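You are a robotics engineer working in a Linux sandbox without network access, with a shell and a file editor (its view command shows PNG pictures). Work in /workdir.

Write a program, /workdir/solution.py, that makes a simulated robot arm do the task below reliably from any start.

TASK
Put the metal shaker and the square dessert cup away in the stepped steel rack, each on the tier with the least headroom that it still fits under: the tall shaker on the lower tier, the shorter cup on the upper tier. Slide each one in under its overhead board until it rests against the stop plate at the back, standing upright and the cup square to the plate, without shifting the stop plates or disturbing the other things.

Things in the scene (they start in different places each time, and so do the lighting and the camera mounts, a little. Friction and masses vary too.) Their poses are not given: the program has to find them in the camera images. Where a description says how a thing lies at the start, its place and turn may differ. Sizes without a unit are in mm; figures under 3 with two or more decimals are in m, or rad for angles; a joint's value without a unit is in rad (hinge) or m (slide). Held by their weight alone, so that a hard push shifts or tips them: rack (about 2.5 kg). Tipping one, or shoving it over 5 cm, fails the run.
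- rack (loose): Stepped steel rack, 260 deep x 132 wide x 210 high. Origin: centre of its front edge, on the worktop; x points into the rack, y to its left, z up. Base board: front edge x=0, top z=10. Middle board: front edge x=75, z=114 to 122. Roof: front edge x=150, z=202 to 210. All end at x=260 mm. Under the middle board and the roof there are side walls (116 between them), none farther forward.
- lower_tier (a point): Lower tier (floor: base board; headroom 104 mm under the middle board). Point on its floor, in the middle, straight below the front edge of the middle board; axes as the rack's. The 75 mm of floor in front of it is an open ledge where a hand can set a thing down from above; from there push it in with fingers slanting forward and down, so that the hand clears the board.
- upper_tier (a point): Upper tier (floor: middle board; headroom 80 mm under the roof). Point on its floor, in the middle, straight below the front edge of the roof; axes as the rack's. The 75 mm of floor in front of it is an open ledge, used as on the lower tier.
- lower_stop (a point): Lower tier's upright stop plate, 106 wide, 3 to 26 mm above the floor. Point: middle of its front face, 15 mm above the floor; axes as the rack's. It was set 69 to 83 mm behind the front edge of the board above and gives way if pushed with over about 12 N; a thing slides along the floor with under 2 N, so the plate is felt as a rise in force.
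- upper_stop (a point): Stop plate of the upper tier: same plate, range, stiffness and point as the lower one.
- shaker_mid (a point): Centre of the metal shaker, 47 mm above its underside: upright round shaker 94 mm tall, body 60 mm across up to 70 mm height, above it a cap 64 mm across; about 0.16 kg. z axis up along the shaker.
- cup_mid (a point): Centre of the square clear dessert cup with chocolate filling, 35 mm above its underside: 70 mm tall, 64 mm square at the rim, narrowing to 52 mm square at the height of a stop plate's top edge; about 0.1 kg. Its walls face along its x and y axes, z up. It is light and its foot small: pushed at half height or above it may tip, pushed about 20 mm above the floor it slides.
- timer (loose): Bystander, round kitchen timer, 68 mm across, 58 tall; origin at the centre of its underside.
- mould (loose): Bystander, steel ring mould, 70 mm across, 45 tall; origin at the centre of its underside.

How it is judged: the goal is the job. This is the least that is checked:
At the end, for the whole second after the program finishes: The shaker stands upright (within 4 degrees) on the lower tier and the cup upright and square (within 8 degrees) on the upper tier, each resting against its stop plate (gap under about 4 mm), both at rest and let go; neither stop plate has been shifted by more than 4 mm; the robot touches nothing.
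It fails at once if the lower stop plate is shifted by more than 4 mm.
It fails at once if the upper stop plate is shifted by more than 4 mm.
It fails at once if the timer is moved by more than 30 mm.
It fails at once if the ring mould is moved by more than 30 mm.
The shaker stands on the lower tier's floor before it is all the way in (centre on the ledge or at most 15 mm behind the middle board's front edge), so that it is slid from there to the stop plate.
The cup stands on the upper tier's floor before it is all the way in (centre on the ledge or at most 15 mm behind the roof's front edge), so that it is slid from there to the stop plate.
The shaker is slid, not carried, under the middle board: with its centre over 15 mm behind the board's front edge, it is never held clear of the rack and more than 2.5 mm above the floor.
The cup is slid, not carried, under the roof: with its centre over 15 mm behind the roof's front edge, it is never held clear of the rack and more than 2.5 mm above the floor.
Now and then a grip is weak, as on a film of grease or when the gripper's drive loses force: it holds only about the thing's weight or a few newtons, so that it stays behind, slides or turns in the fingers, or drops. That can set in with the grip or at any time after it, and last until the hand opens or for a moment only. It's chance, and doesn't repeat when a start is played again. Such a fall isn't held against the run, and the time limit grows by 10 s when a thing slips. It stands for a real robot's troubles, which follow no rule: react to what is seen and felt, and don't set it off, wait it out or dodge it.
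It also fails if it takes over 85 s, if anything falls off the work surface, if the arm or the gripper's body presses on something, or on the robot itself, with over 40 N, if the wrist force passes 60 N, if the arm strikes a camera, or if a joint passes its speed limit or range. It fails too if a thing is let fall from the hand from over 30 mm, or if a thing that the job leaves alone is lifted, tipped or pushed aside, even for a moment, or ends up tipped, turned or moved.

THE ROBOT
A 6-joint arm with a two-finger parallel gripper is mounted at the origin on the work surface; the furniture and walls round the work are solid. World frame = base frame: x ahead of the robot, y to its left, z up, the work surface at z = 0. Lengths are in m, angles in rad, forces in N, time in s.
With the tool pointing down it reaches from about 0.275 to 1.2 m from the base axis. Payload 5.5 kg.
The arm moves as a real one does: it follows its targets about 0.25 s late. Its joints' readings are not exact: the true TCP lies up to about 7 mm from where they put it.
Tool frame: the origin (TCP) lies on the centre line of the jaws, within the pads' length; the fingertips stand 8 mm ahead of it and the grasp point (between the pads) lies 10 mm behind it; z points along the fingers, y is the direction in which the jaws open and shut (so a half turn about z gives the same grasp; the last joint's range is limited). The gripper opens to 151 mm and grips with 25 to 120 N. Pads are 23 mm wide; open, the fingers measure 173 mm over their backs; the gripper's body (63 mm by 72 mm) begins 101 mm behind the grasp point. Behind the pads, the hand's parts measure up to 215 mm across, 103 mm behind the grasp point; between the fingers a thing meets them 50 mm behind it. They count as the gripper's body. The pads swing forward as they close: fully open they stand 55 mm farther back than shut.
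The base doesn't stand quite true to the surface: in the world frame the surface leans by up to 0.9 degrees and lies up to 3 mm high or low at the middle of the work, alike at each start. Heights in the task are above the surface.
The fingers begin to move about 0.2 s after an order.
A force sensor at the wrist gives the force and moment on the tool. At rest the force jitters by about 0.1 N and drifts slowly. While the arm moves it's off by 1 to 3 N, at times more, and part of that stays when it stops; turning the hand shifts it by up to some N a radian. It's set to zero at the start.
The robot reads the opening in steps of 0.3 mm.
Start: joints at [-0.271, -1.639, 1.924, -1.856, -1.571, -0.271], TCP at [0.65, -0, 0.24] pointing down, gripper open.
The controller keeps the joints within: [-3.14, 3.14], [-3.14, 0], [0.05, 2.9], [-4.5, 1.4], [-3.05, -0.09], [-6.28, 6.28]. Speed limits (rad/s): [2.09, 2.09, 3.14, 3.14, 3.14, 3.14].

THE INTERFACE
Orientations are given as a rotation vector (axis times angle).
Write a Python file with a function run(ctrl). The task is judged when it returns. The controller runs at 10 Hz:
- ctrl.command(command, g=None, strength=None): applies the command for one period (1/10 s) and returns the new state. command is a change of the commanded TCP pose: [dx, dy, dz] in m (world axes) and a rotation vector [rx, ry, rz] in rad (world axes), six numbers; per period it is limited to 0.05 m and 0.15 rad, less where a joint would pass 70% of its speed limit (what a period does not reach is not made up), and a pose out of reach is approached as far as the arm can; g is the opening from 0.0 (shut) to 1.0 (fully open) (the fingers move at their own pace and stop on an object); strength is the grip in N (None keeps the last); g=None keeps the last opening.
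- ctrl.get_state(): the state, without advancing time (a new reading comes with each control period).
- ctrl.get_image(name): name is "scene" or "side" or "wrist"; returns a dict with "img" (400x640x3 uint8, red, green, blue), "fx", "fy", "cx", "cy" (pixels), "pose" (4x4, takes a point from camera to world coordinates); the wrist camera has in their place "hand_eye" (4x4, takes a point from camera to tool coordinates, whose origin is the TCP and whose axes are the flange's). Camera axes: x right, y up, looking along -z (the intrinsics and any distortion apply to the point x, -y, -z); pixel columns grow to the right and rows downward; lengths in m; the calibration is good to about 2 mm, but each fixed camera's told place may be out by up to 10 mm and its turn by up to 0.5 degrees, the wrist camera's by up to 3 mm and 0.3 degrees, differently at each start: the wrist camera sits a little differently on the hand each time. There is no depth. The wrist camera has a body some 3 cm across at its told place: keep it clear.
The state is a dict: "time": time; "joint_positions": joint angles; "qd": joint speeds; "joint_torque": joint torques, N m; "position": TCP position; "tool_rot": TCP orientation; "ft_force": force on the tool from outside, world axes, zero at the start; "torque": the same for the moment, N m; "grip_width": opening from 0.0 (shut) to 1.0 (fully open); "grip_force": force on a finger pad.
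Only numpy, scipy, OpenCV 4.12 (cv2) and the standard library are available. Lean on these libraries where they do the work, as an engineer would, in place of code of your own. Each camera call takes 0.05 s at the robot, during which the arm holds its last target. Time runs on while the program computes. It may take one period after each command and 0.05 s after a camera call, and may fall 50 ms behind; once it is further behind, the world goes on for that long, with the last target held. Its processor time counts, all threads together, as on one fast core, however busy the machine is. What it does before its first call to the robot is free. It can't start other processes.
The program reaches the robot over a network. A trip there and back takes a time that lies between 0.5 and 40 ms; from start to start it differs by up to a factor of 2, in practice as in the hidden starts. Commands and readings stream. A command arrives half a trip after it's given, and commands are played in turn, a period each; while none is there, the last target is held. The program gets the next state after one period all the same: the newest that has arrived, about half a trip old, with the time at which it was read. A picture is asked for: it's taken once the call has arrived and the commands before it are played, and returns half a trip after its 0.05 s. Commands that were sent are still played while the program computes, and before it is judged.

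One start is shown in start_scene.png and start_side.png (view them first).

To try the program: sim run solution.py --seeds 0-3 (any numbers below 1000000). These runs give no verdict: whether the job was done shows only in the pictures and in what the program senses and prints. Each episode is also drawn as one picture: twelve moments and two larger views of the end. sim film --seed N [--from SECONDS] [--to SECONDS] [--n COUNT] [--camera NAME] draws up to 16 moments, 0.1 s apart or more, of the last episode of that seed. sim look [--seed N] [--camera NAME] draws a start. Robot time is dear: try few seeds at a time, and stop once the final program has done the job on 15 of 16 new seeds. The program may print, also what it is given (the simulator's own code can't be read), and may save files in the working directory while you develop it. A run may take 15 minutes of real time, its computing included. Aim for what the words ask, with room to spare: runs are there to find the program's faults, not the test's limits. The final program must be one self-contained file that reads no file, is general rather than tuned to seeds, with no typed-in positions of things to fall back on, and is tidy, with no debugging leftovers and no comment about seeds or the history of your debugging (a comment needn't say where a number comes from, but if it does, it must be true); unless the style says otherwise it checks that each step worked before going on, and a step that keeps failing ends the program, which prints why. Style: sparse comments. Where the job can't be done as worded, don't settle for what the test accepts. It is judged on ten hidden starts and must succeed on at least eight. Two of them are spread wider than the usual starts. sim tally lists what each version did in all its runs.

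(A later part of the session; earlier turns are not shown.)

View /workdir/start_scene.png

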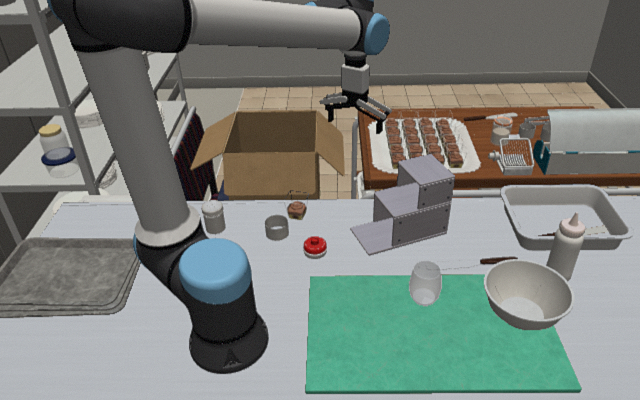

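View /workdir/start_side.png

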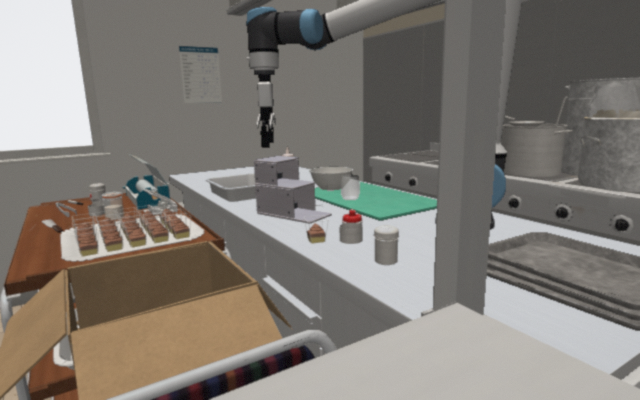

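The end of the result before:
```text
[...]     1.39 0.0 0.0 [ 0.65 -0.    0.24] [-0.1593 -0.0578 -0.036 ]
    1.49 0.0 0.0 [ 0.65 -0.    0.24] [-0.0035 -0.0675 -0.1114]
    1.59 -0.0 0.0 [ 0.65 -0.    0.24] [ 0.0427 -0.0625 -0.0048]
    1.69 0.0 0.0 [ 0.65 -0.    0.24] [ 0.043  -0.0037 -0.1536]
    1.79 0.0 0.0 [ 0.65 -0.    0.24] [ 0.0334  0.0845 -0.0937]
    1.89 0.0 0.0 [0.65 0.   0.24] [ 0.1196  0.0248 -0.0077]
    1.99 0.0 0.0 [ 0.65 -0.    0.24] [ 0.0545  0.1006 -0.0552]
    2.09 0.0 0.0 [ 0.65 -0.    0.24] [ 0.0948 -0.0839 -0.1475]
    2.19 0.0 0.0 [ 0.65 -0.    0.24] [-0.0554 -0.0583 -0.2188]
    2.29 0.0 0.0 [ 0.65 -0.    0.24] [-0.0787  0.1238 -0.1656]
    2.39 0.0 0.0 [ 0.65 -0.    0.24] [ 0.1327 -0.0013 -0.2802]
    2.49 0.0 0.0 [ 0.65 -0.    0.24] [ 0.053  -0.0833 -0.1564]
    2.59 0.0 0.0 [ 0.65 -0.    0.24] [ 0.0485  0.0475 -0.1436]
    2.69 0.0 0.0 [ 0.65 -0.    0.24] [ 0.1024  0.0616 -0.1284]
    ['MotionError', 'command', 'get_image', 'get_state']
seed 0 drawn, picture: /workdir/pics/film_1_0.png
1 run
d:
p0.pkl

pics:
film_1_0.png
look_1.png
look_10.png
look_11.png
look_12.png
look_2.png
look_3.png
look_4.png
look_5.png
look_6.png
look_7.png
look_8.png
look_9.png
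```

```bash
cd /workdir; python3 -c "
import cv2,numpy as np,pickle
o=pickle.load(open('d/p0.pkl','rb'))
u=lambda k:cv2.resize(o[k]['img'][:,:,::-1],None,fx=1.5,fy=1.5,interpolation=cv2.INTER_CUBIC)
c=lambda k,x,y:cv2.resize(o[k]['img'][y:y+100,x:x+160,::-1],None,fx=6,fy=6,interpolation=cv2.INTER_CUBIC)
cv2.imwrite('m.png',np.vstack([np.hstack([u('wrist'),u('w2')]),np.hstack([c('scene',280,40),c('sc2',280,40)]),np.hstack([c('scene',200,165),c('side',250,165)])]))"
```

View /workdir/m.png

View /workdir/pics/film_1_0.png

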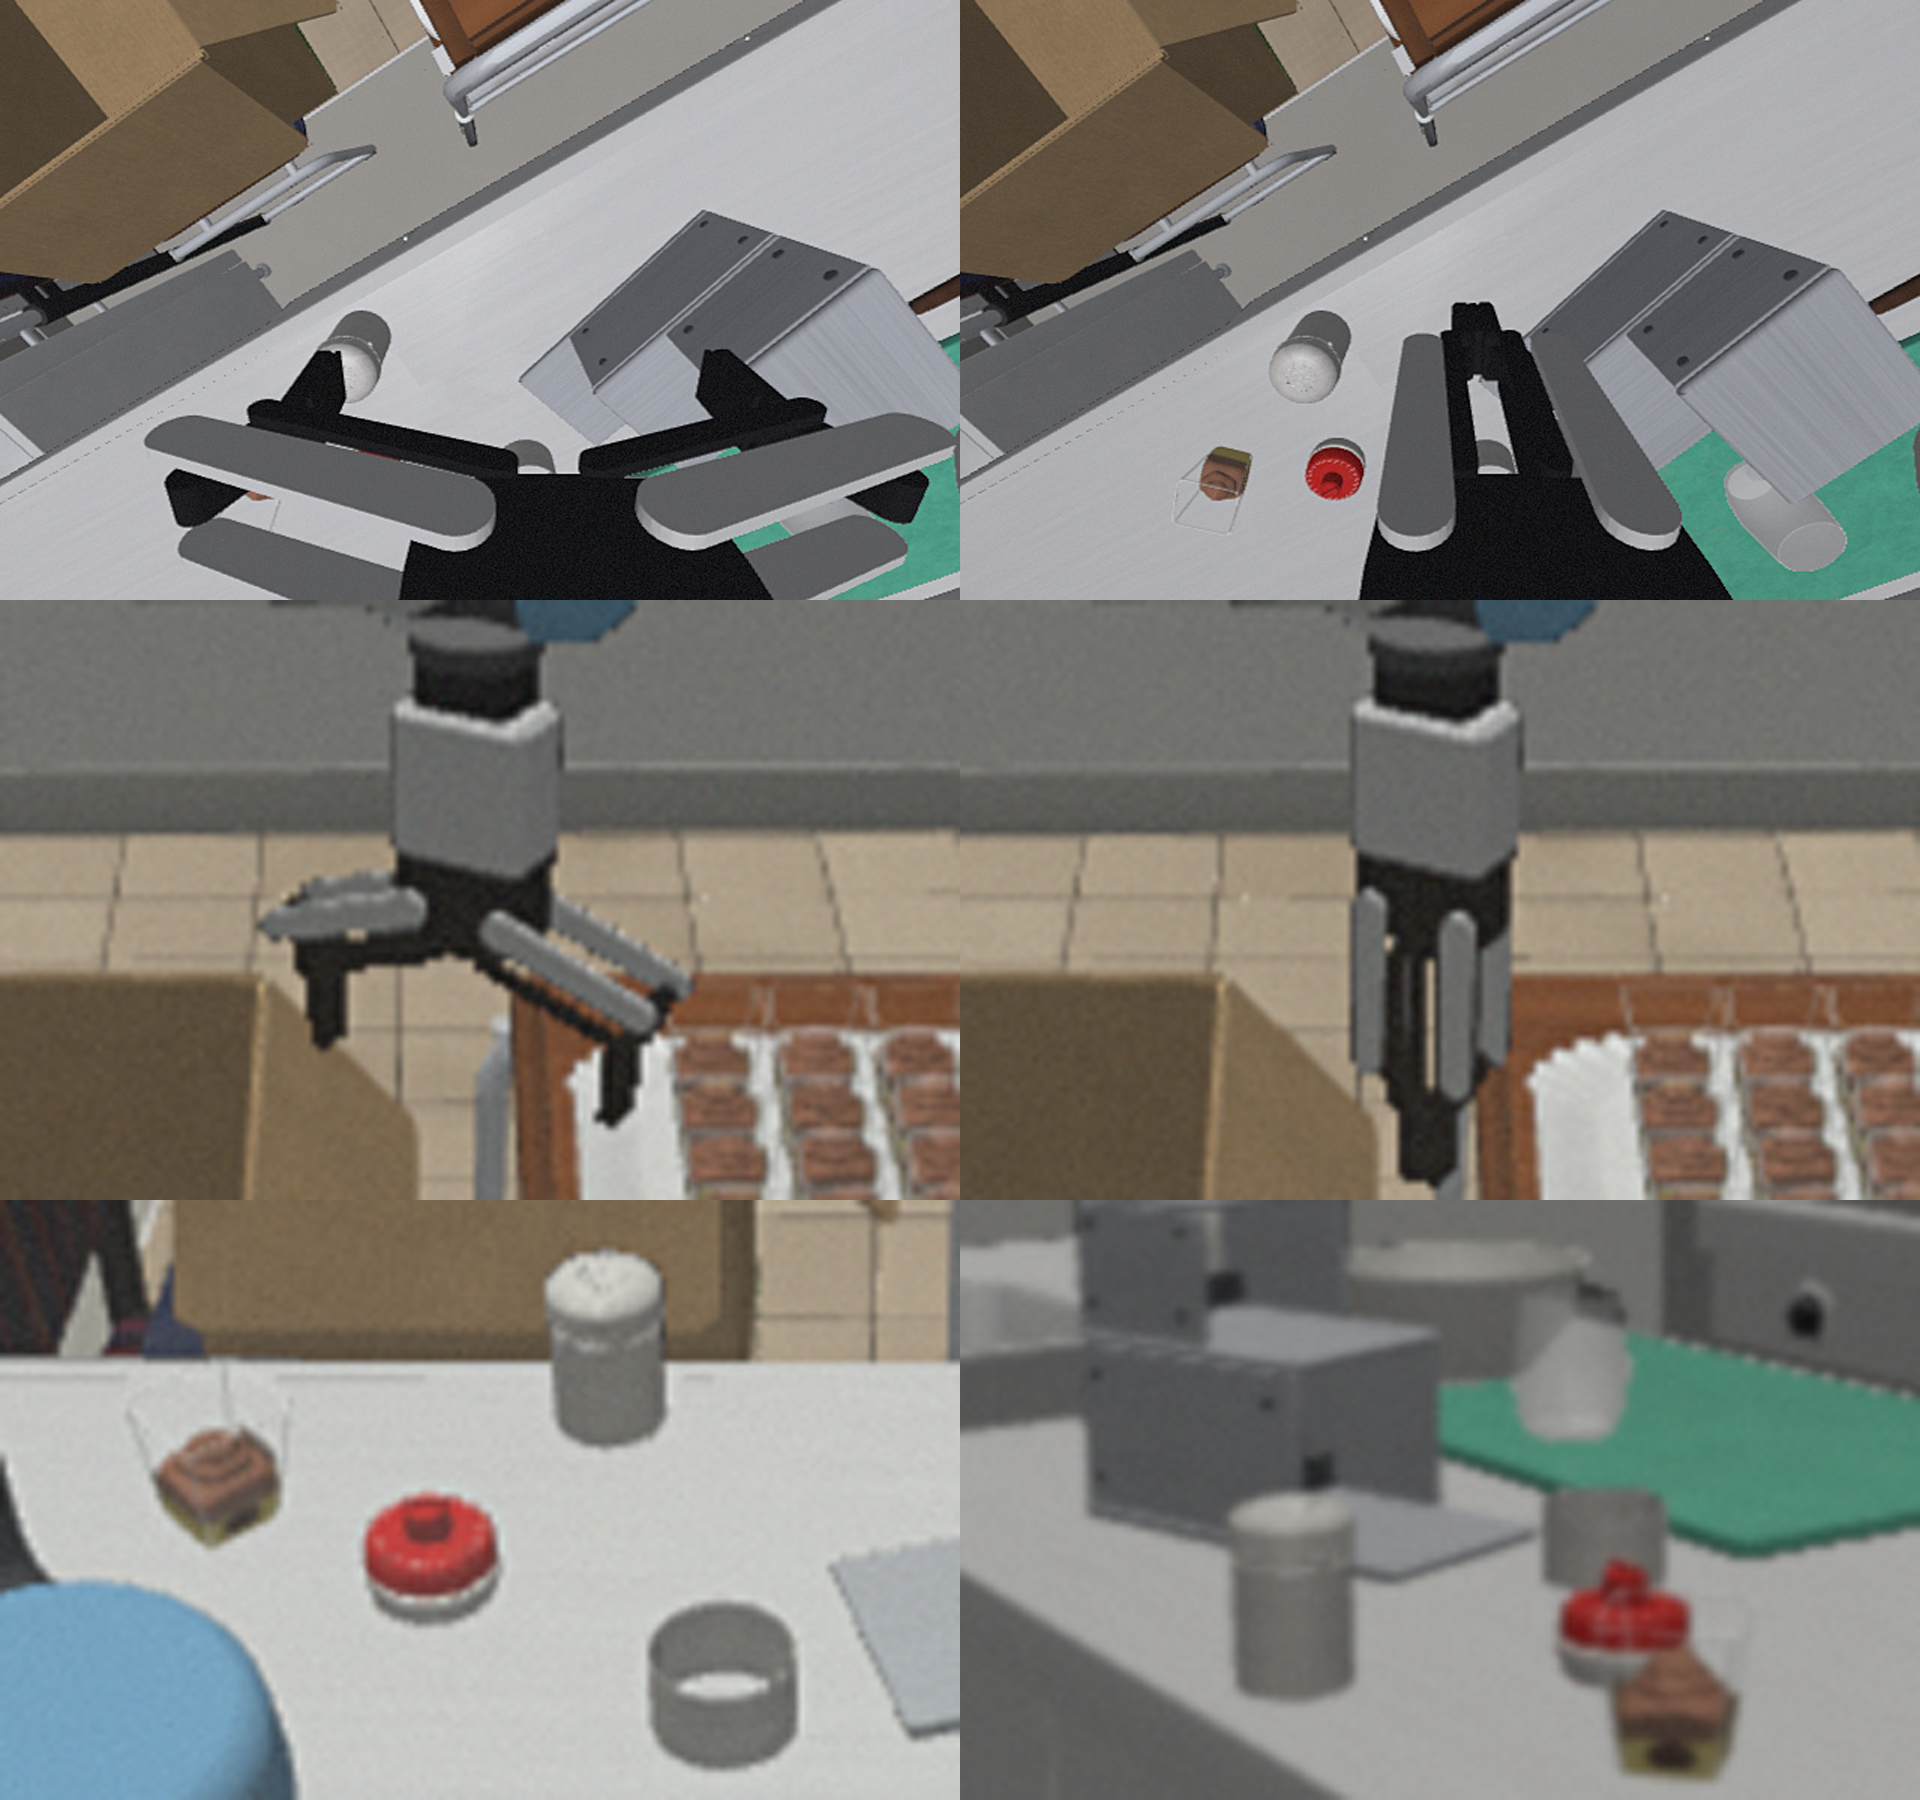

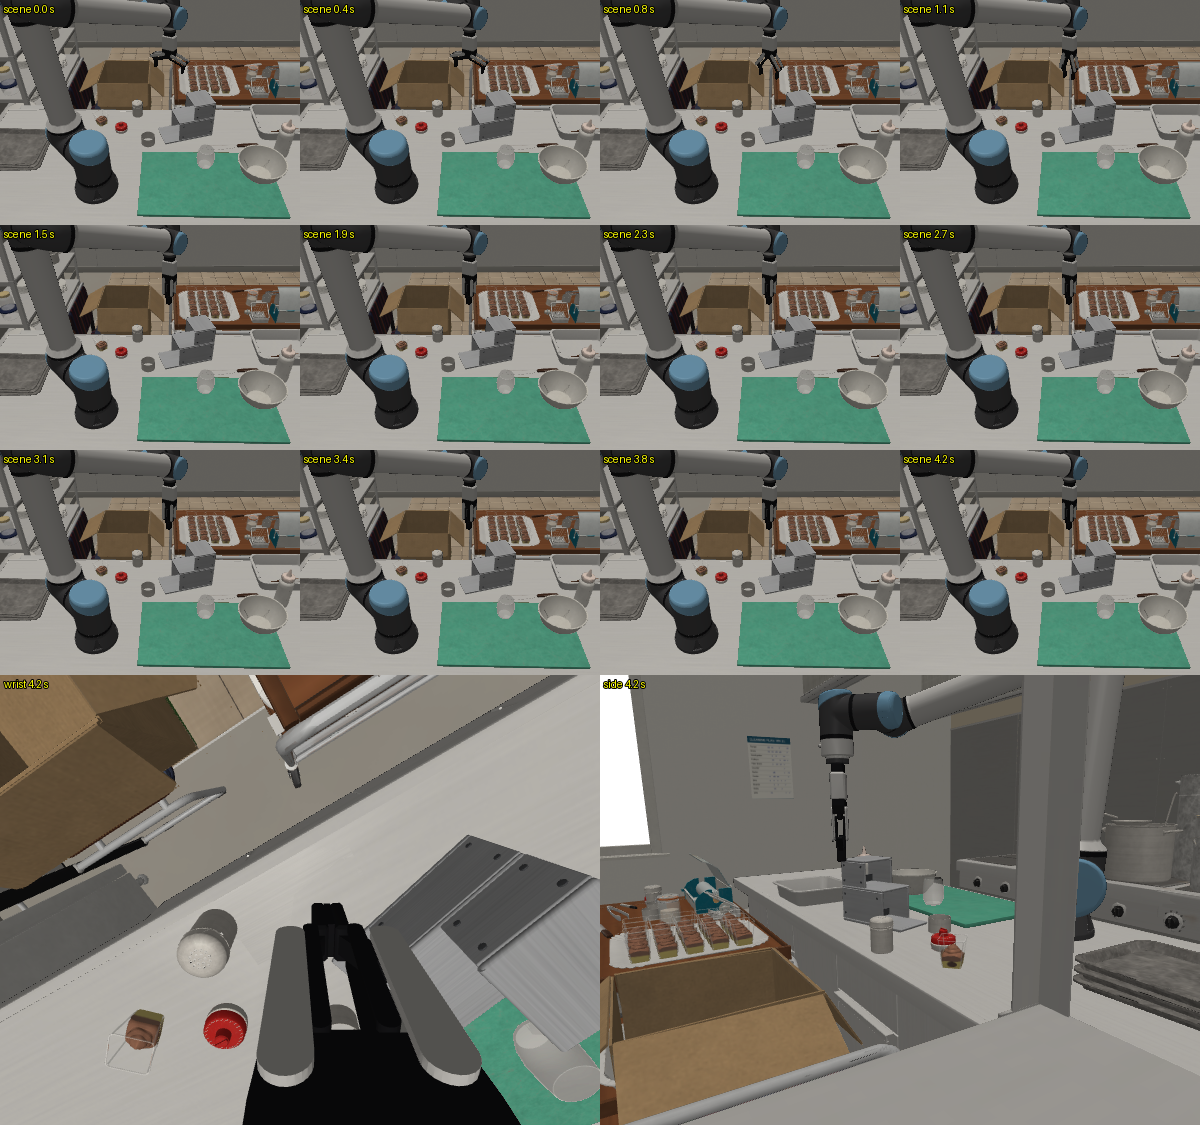

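```bash
cd /workdir; mkdir -p looks; for s in $(seq 0 29); do p=$(sim look --seed $s --camera scene | awk '{print $2}'); mv $p looks/scene_$s.png; done; python3 -c "
import cv2,numpy as np,pickle
o=pickle.load(open('d/p0.pkl','rb'))['scene']
def rect(img):
    X,Y=np.meshgrid(np.arange(0.75,0.05,-0.002)*0+0,np.arange(1))
    ys=np.arange(0.6,-0.4,-0.002); xs=np.arange(0.95,0.05,-0.002)
    Y,X=np.meshgrid(ys,xs)
    P=np.stack([X,Y,0*X],-1); T=o['pose']; c=(P-T[:3,3])@T[:3,:3]
    u=o['cx']+o['fx']*c[...,0]/-c[...,2]; v=o['cy']-o['fy']*c[...,1]/-c[...,2]
    r=cv2.remap(img,u.astype('f4'),v.astype('f4'),cv2.INTER_LINEAR)
    for x in np.arange(0.1,0.95,0.1):
        i=int((0.95-x)/0.002); cv2.line(r,(0,i),(8,i),(0,255,255)); cv2.putText(r,'%.1f'%x,(10,i+4),0,0.4,(0,255,255))
    for y in np.arange(-.3,0.6,0.1):
        i=int((0.6-y)/0.002); cv2.line(r,(i,0),(i,8),(0,255,255)); cv2.putText(r,'%.1f'%y,(i-10,20),0,0.4,(0,255,255))
    return r
ims=[cv2.imread(f'looks/scene_{i}.png') for i in range(30)]
cv2.imwrite('m.png',np.vstack([np.hstack([i[130:290,150:500] for i in ims[5*r:5*r+5]]) for r in range(6)]))
cv2.imwrite('m2.png',np.vstack([np.hstack([rect(i) for i in ims[3*r:3*r+3]]) for r in range(2)]))
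"
```

View /workdir/m.png

View /workdir/m2.png

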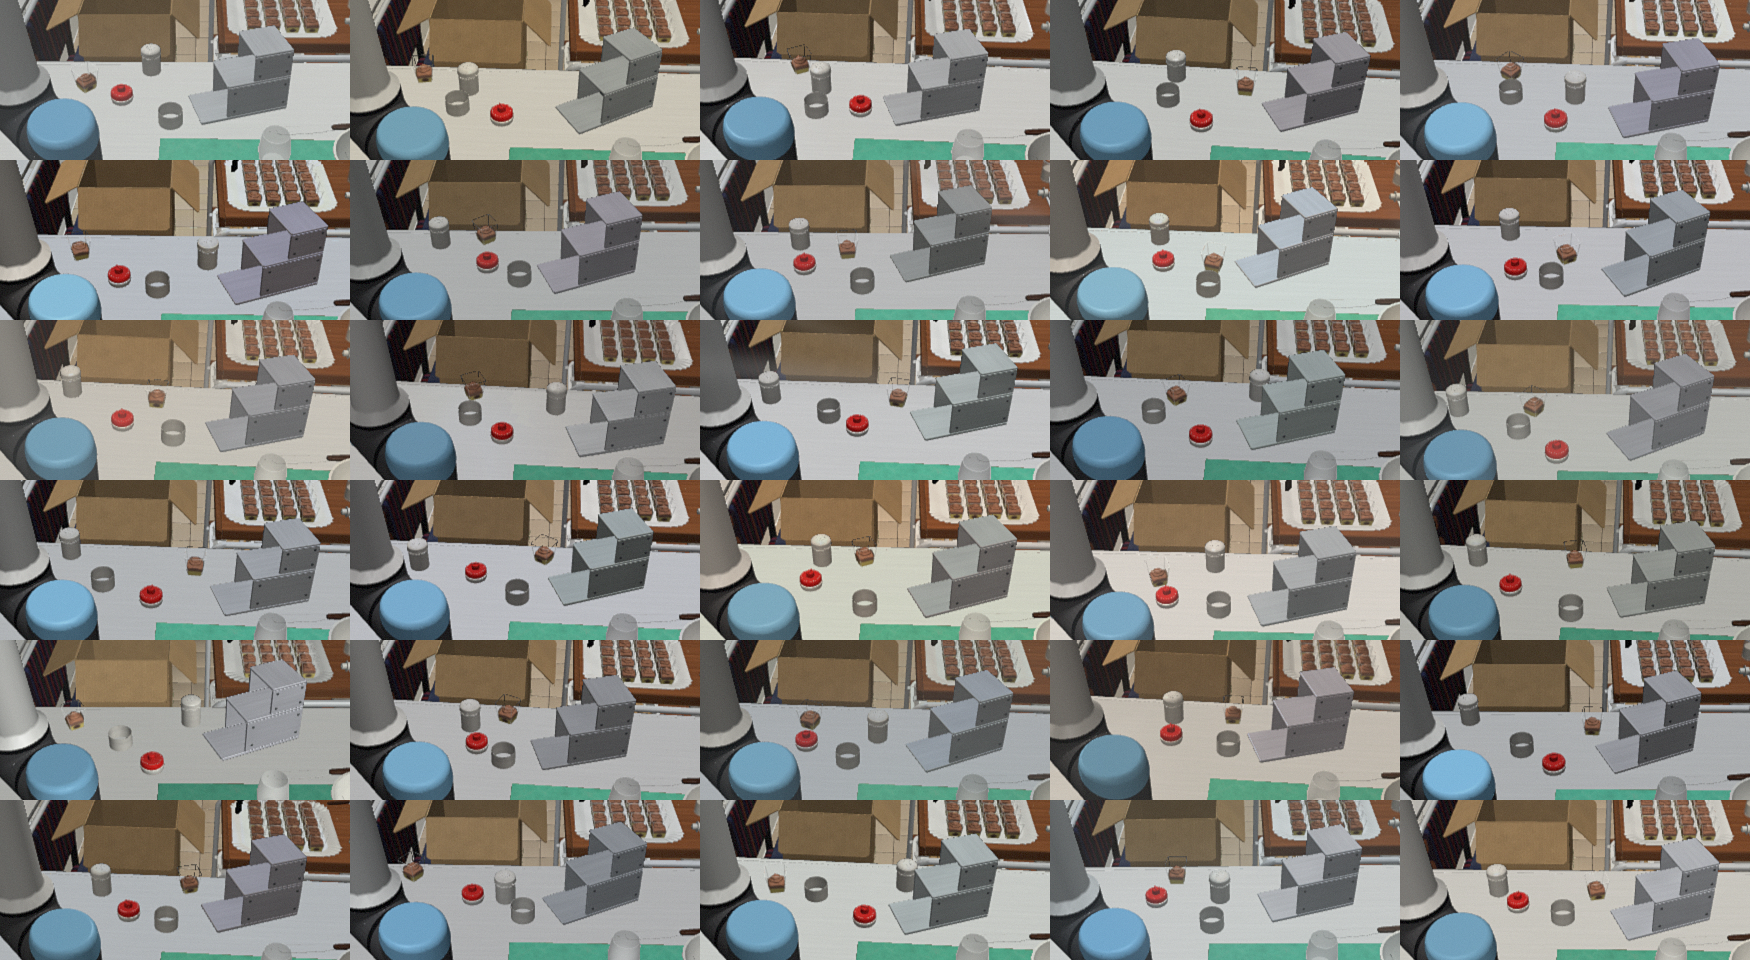

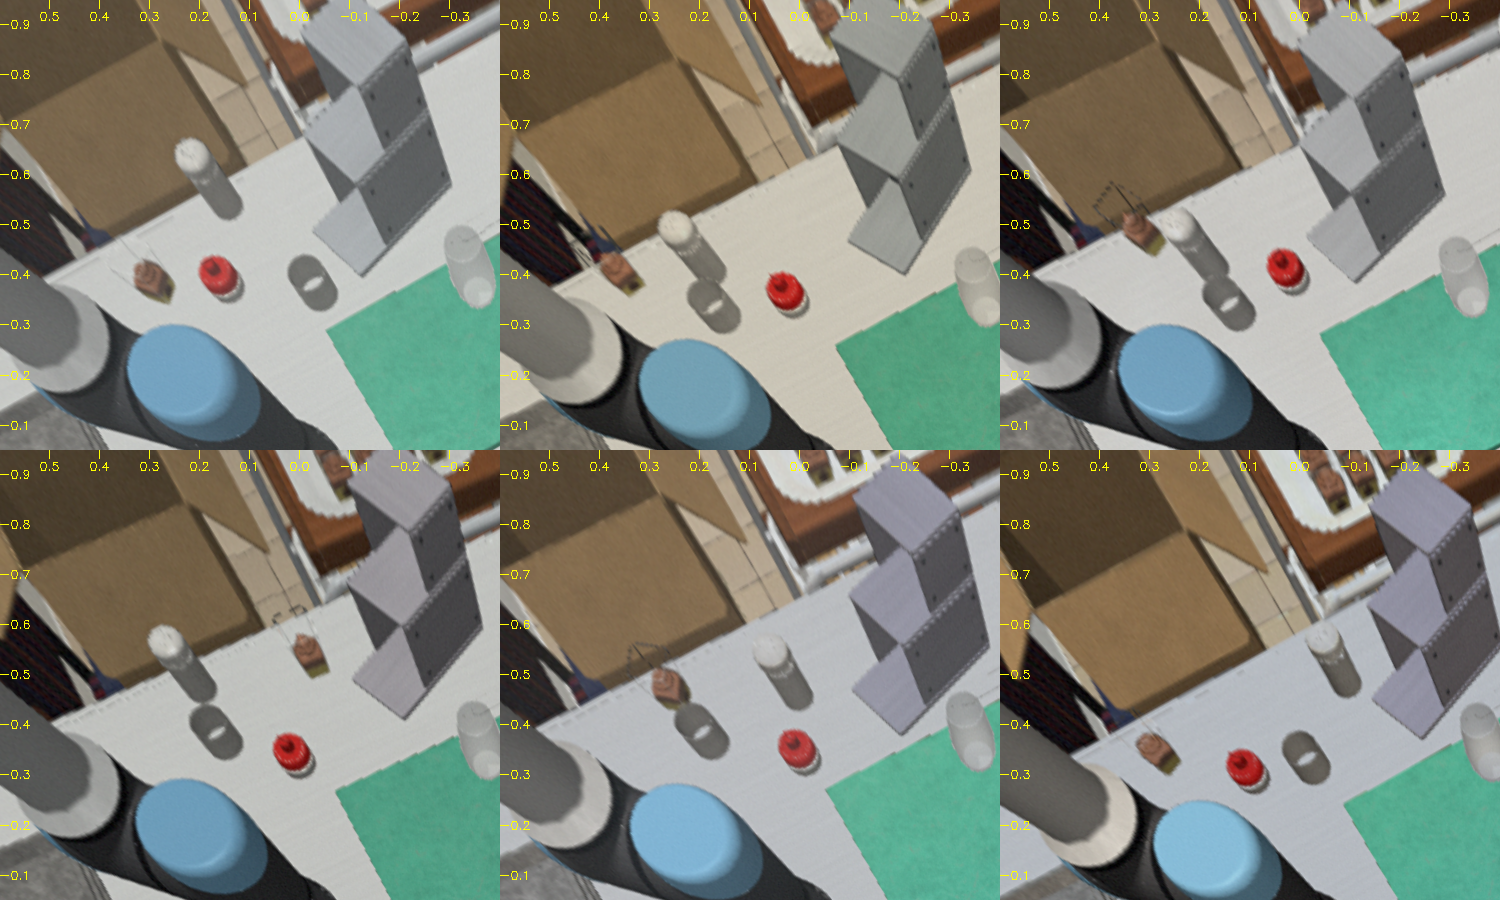

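```bash
cd /workdir; cat > kin.py <<'E'
import numpy as np
from scipy.spatial.transform import Rotation as Rot
D1,A2,A3,D4,D5,D6=0.1807,0.6127,0.57155,0.17415,0.11985,0.3913
def ik(p,R):
    z=R[:,2]; w=p-D6*z
    q1=np.arctan2(w[1],w[0])-np.arcsin(min(1,D4/np.hypot(w[0],w[1])))
    e=np.array([np.cos(q1),np.sin(q1),0]); n=np.array([-e[1],e[0],0])
    q5=-np.arccos(z@n)
    a=np.cross(z,n); a/=np.linalg.norm(a)
    r,h=(w-D5*a)@e,(w-D5*a)[2]-D1
    D=np.hypot(r,h)
    q3=np.arccos(np.clip((D*D-A2**2-A3**2)/(2*A2*A3),-1,1))
    q2=-np.arctan2(h,r)-np.arctan2(A3*np.sin(q3),A2+A3*np.cos(q3))
    q4=-np.pi/2-np.arctan2(a[2],a@e)-q2-q3
    q6=np.arctan2(a@R[:,1],a@R[:,0])
    return np.array([q1,q2,q3,q4,q5,q6]),D
def tool(yaw,slant=0,lean=0):
    return (Rot.from_euler('z',yaw)*Rot.from_euler('x',lean)*Rot.from_euler('y',-slant)*Rot.from_euler('x',np.pi)).as_matrix()
if __name__=='__main__':
    np.set_printoptions(precision=3,suppress=True)
    print(ik(np.array([.65,0,.24]),tool(0)))
    for o,yaw in [((.44,-.07),-43),((.42,-.08),-33),((.44,-.14),-55),((.40,-.08),-28)]:
        y=np.radians(yaw); ex=np.array([np.cos(y),np.sin(y),0]); print(o,yaw)
        for x,z,sl in [(-.02,.035,10),(-.02,.035,20),(-.02,.035,30),(.07,.035,33),(.06,.145,30),(.06,.145,45),(.15,.145,45),(.15,.145,50)]:
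            p=np.array([*o,z])+x*ex
            print('  ',x,z,sl,*ik(p,tool(y,np.radians(sl))),[round(ik(p,tool(y,np.radians(sl),np.radians(l)))[1],3) for l in (-15,15)])
E
python3 kin.py
cat > p1.py <<'E'
import numpy as np, pickle, time
from scipy.spatial.transform import Rotation as Rot
def tool(yaw,slant=0,lean=0):
    return (Rot.from_euler('z',yaw)*Rot.from_euler('x',lean)*Rot.from_euler('y',-slant)*Rot.from_euler('x',np.pi))
def run(ctrl):
    np.set_printoptions(precision=4,suppress=True)
    s=ctrl.get_state(); P=s['position'].copy(); R=Rot.from_rotvec(s['tool_rot']); log=[]; views=[]
    def go(p,r,g=None):
        nonlocal P,R
        d=np.array(p)-P; w=(r*R.inv()).as_rotvec()
        n=int(max(np.linalg.norm(d)/.02,np.linalg.norm(w)/.07,4))+1
        t=np.linspace(0,1,n+1); u=t*t*(3-2*t)
        for k in np.diff(u):
            s=ctrl.command(np.r_[d*k,w*k],g=g); P=P+d*k; log.append((P.copy(),s))
        R=r
        for i in range(7):
            s=ctrl.command([0]*6); log.append((P.copy(),s))
        print(s['time'],s['position']-P,s['joint_positions'],s['ft_force'])
        views.append((s,{n:ctrl.get_image(n) for n in ['wrist','scene','side']}))
    views.append((s,{n:ctrl.get_image(n) for n in ['wrist','scene','side']}))
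    go([.65,0,.30],tool(0),g=1)
    go([.45,.08,.40],tool(0))
    go([.42,.16,.22],tool(0))
    go([.40,.05,.26],tool(-.75,.35))
    go([.42,-.10,.29],tool(-.75,0))
    go([.42,-.02,.20],tool(-.75,.5),g=0.15)
    pickle.dump((log,views),open('d/p1_%d.pkl'%(int(views[0][1]['scene']['img'].sum())%100000),'wb'))
E
sim run p1.py --seeds 0-1; ls d
```

```text
(array([-0.271, -1.64 ,  1.925, -1.856, -1.571,  0.271]), np.float64(0.6778402046147288))
(0.44, -0.07) -43
   -0.02 0.035 10 [-0.508 -1.977  2.621 -2.385 -1.612 -0.238] 0.30713249090267486 [np.float64(0.368), np.float64(0.255)]
   -0.02 0.035 20 [-0.451 -2.032  2.727 -2.601 -1.672 -0.282] 0.2470318578076437 [np.float64(0.312), np.float64(0.191)]
   -0.02 0.035 30 [-0.371 -2.009  2.83  -2.884 -1.757 -0.333] 0.18820167302791552 [np.float64(0.257), np.float64(0.127)]
   0.07 0.035 33 [-0.462 -1.772  2.773 -3.129 -1.726 -0.244] 0.22100272961589246 [np.float64(0.282), np.float64(0.159)]
   0.06 0.145 30 [-0.469 -2.094  2.617 -2.601 -1.71  -0.245] 0.309457879744054 [np.float64(0.359), np.float64(0.261)]
   0.06 0.145 45 [-0.369 -2.029  2.78  -3.07  -1.837 -0.276] 0.21662540143062214 [np.float64(0.267), np.float64(0.163)]
   0.15 0.145 45 [-0.477 -1.829  2.693 -3.201 -1.763 -0.196] 0.2664457194610855 [np.float64(0.311), np.float64(0.218)]
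   0.15 0.145 50 [-0.455 -1.754  2.74  -3.408 -1.796 -0.193] 0.23934924990176512 [np.float64(0.284), np.float64(0.19)]
(0.42, -0.08) -33
   -0.02 0.035 10 [-0.617 -2.064  2.66  -2.341 -1.564  0.04 ] 0.2852491363515688 [np.float64(0.325), np.float64(0.26)]
   -0.02 0.035 20 [-0.629 -2.186  2.779 -2.512 -1.553  0.049] 0.2174978387353036 [np.float64(0.261), np.float64(0.196)]
   -0.02 0.035 30 [-0.648 -2.293  2.901 -2.701 -1.535  0.062] 0.1480382545710449 [np.float64(0.195), np.float64(0.153)]
   0.07 0.035 33 [-0.626 -1.881  2.835 -3.1   -1.543  0.042] 0.18546779141665906 [np.float64(0.232), np.float64(0.149)]
   0.06 0.145 30 [-0.625 -2.213  2.661 -2.541 -1.546  0.042] 0.2848579981030619 [np.float64(0.316), np.float64(0.262)]
   0.06 0.145 45 [-0.648 -2.28   2.85  -2.926 -1.52   0.051] 0.17661844276203265 [np.float64(0.212), np.float64(0.162)]
   0.15 0.145 45 [-0.623 -1.926  2.747 -3.176 -1.537  0.033] 0.23568960661349192 [np.float64(0.269), np.float64(0.203)]
   0.15 0.145 50 [-0.628 -1.86   2.805 -3.388 -1.531  0.033] 0.20268662029370882 [np.float64(0.238), np.float64(0.167)]
(0.44, -0.14) -55
   -0.02 0.035 10 [-0.629 -1.922  2.593 -2.407 -1.627 -0.327] 0.3231913317388362 [np.float64(0.39), np.float64(0.263)]
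   -0.02 0.035 20 [-0.557 -1.959  2.694 -2.629 -1.705 -0.381] 0.2661146220203807 [np.float64(0.337), np.float64(0.199)]
   -0.02 0.035 30 [-0.463 -1.918  2.789 -2.912 -1.811 -0.439] 0.2116810127660025 [np.float64(0.285), np.float64(0.138)]
   0.07 0.035 33 [-0.571 -1.721  2.734 -3.125 -1.779 -0.331] 0.24291584697369564 [np.float64(0.307), np.float64(0.176)]
   0.06 0.145 30 [-0.579 -2.03   2.588 -2.621 -1.758 -0.333] 0.32598687237071916 [np.float64(0.381), np.float64(0.27)]
   0.06 0.145 45 [-0.461 -1.945  2.741 -3.088 -1.916 -0.367] 0.2390981495634282 [np.float64(0.292), np.float64(0.18)]
   0.15 0.145 45 [-0.59  -1.779  2.658 -3.2   -1.83  -0.268] 0.28619426177202884 [np.float64(0.334), np.float64(0.234)]
   0.15 0.145 50 [-0.562 -1.705  2.702 -3.4   -1.872 -0.264] 0.26119731097445076 [np.float64(0.307), np.float64(0.21)]
(0.4, -0.08) -28
   -0.02 0.035 10 [-0.686 -2.147  2.688 -2.283 -1.537  0.194] 0.2690167187018327 [np.float64(0.297), np.float64(0.259)]
   -0.02 0.035 20 [-0.749 -2.332  2.807 -2.384 -1.483  0.245] 0.20139660649612243 [np.float64(0.23), np.float64(0.202)]
   -0.02 0.035 30 [-0.872 -2.634  2.92  -2.348 -1.383  0.336] 0.13721020295548927 [np.float64(0.16), np.float64(0.205)]
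   0.07 0.035 33 [-0.736 -2.006  2.876 -3.003 -1.437  0.208] 0.16178909975863337 [np.float64(0.198), np.float64(0.145)]
   0.06 0.145 30 [-0.727 -2.323  2.686 -2.445 -1.452  0.208] 0.27049589740908075 [np.float64(0.29), np.float64(0.265)]
   0.06 0.145 45 [-0.875 -2.574  2.876 -2.619 -1.301  0.28 ] 0.16218003567258268 [np.float64(0.18), np.float64(0.212)]
   0.15 0.145 45 [-0.718 -2.03   2.785 -3.099 -1.409  0.164] 0.21372520377898155 [np.float64(0.24), np.float64(0.193)]
   0.15 0.145 50 [-0.744 -1.979  2.85  -3.298 -1.376  0.166] 0.1770579772240198 [np.float64(0.206), np.float64(0.153)]
seed 0: ran (12.4 s)
  peaks (forces smoothed over 0.04 s; joint_speed as a share of its limit): {'wrist_N': 1.84, 'joint_speed': 0.43}
  printed:
    1.3917 [ 0.     -0.     -0.0002] [-0.271  -1.6621  1.8379 -1.7467 -1.5708 -0.271 ] [-0.0881  0.0912 -0.1889]
    3.4917 [ 0.0002 -0.0001 -0.0001] [-0.2147 -2.0182  1.9164 -1.469  -1.5708 -0.2147] [-0.2601  0.1478 -0.085 ]
    5.3917 [ 0.     -0.0001  0.0002] [-0.0338 -2.0147  2.2311 -1.7872 -1.5708 -0.0338] [-0.3996  0.0588 -0.0296]
    7.4917 [ 0.      0.0001 -0.    ] [-0.1105 -2.2806  2.3712 -1.9461 -1.7766  0.6092] [ 0.4358  0.0118 -0.2238]
    9.1917 [ 0.      0.0003 -0.    ] [-0.6478 -2.0728  2.1371 -1.6358 -1.571   0.1022] [-0.1059 -0.4918 -0.0532]
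    10.8917 [ 0.     -0.0001  0.0001] [-0.2486 -2.3122  2.5613 -2.2657 -1.8031  0.4485] [ 0.2091 -0.2024  0.4696]
seed 1: ran (12.48 s)
  peaks (forces smoothed over 0.04 s; joint_speed as a share of its limit): {'wrist_N': 1.83, 'joint_speed': 0.43}
  printed:
    1.4 [ 0.     -0.     -0.0002] [-0.271  -1.6622  1.838  -1.7467 -1.5708 -0.271 ] [0.2115 0.1935 0.4175]
    3.5167 [ 0.0002 -0.0001 -0.0001] [-0.2147 -2.0183  1.9164 -1.469  -1.5708 -0.2147] [-0.0422  0.397   0.0284]
    5.425 [ 0.     -0.0001  0.0002] [-0.0338 -2.0147  2.2311 -1.7872 -1.5708 -0.0338] [0.2025 0.4284 0.3048]
    7.5417 [ 0.      0.0001 -0.    ] [-0.1106 -2.2807  2.3712 -1.9461 -1.7766  0.6091] [-0.6987  0.1489  0.1481]
    9.25 [-0.      0.0002 -0.    ] [-0.6479 -2.0728  2.1372 -1.6357 -1.571   0.1021] [0.1445 0.1634 0.1183]
    10.9583 [ 0.     -0.0001  0.0001] [-0.2486 -2.3123  2.5613 -2.2656 -1.803   0.4484] [0.1656 0.3288 0.3298]
seed 0 drawn, picture: /workdir/pics/film_3_0.png
seed 1 drawn, picture: /workdir/pics/film_3_1.png
2 run
p0.pkl
p1_16132.pkl
p1_9205.pkl
```

```bash
cd /workdir; python3 -c "
import cv2,numpy as np,pickle
np.set_printoptions(precision=4,suppress=True)
R=[]
for f in ['p1_16132','p1_9205']:
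    log,v=pickle.load(open(f'd/{f}.pkl','rb'))
    ims=[x[1]['wrist']['img'][:,:,::-1] for x in v[1:]]
    R+= [np.hstack(ims[:3]),np.hstack(ims[3:])]
    print(v[0][1]['wrist']['hand_eye'],v[0][1]['wrist']['fx'],v[0][1]['wrist']['cx'])
cv2.imwrite('m.png',np.vstack(R))
for P,s in log[:35]: print(round(s['time'],3),P,s['position'],s['ft_force'])
"
```

View /workdir/m.png

```text
[[ 0.0007  0.9368  0.35    0.0954]
 [ 1.     -0.0009  0.0005 -0.0192]
 [ 0.0008  0.35   -0.9368 -0.2146]
 [ 0.      0.      0.      1.    ]] 299.46421372883657 316.84939660175036
[[ 0.0007  0.9368  0.35    0.0954]
 [ 1.     -0.0009  0.0005 -0.0192]
 [ 0.0008  0.35   -0.9368 -0.2146]
 [ 0.      0.      0.      1.    ]] 299.46421372883657 316.84939660175036
0.3 [ 0.65   -0.      0.2462] [0.65   0.     0.2401] [-0.0616  0.028  -0.2272]
0.4 [ 0.65   -0.      0.2611] [0.6499 0.     0.2417] [ 0.1896  0.0171 -0.4162]
0.5 [ 0.65   -0.      0.2789] [0.6499 0.     0.2475] [-0.0379  1.1326 -0.4344]
0.6 [ 0.65   -0.      0.2938] [ 0.65   -0.      0.2582] [ 0.2051  0.4966 -0.805 ]
0.7 [0.65 0.   0.3 ] [ 0.6503 -0.0001  0.2715] [ 0.3076 -0.0898 -1.1615]
0.8 [0.65 0.   0.3 ] [ 0.6504 -0.0001  0.2836] [-0.1919 -0.2613  0.7958]
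0.9 [0.65 0.   0.3 ] [ 0.6504 -0.0001  0.2917] [0.0572 0.6506 0.7512]
1.0 [0.65 0.   0.3 ] [ 0.6503 -0.0001  0.296 ] [-0.0473  0.2599  1.0192]
1.1 [0.65 0.   0.3 ] [ 0.6502 -0.      0.2981] [-0.2831 -0.0021  0.1763]
1.2 [0.65 0.   0.3 ] [ 0.6501 -0.      0.2991] [0.153  0.2902 0.0759]
1.3 [0.65 0.   0.3 ] [ 0.65   -0.      0.2996] [0.1137 0.1921 0.473 ]
1.4 [0.65 0.   0.3 ] [ 0.65   -0.      0.2998] [0.2115 0.1935 0.4175]
1.717 [0.6461 0.0016 0.302 ] [0.6499 0.     0.3   ] [0.3297 0.0302 0.2125]
1.817 [0.6352 0.0059 0.3074] [0.6487 0.0005 0.3005] [ 0.6135  0.2869 -0.027 ]
1.917 [0.6188 0.0125 0.3156] [0.6445 0.0021 0.3025] [ 1.2124 -0.3379  0.2714]
2.017 [0.5981 0.0207 0.3259] [0.6359 0.0056 0.3069] [ 0.7927 -0.0942 -0.93  ]
2.117 [0.5748 0.0301 0.3376] [0.6226 0.011  0.3138] [ 0.5538  0.2726 -0.9601]
2.217 [0.55 0.04 0.35] [0.6052 0.018  0.3229] [ 2.1577  0.2091 -1.5166]
2.317 [0.5252 0.0499 0.3624] [0.5847 0.0264 0.3335] [1.8391 0.4592 0.4787]
2.417 [0.5019 0.0593 0.3741] [0.5621 0.0355 0.3451] [ 0.3546 -1.117   1.01  ]
2.517 [0.4813 0.0675 0.3844] [0.5389 0.0449 0.3569] [-0.2496  0.8631  1.9641]
2.617 [0.4648 0.0741 0.3926] [0.5162 0.054  0.3683] [0.8761 0.8294 2.1172]
2.717 [0.4539 0.0784 0.398 ] [0.4956 0.0622 0.3786] [-0.0983 -0.6828  0.9412]
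2.817 [0.45 0.08 0.4 ] [0.4783 0.0691 0.387 ] [-1.3447  0.0867  1.6776]
2.917 [0.45 0.08 0.4 ] [0.4657 0.074  0.3931] [-1.5738 -0.0029  0.1662]
3.017 [0.45 0.08 0.4 ] [0.458  0.077  0.3966] [-0.4108  0.3326  0.1853]
3.117 [0.45 0.08 0.4 ] [0.4539 0.0785 0.3984] [0.1891 0.2101 0.2416]
3.217 [0.45 0.08 0.4 ] [0.4518 0.0793 0.3993] [ 0.3783  0.4341 -0.0948]
3.317 [0.45 0.08 0.4 ] [0.4509 0.0797 0.3997] [ 0.0141  0.3132 -0.1005]
3.417 [0.45 0.08 0.4 ] [0.4504 0.0798 0.3998] [0.2918 0.4768 0.2411]
3.517 [0.45 0.08 0.4 ] [0.4502 0.0799 0.3999] [-0.0422  0.397   0.0284]
3.825 [0.4492 0.0822 0.395 ] [0.45 0.08 0.4 ] [ 0.3245  0.3503 -0.1037]
3.925 [0.4469 0.0883 0.3813] [0.4498 0.0807 0.3986] [-0.1906 -0.016   0.274 ]
4.025 [0.4435 0.0973 0.3611] [0.4491 0.083  0.3933] [-0.9843  0.096   0.6834]
4.125 [0.4394 0.1082 0.3366] [0.4475 0.0878 0.3826] [ 0.1987 -0.7622  1.3677]
```

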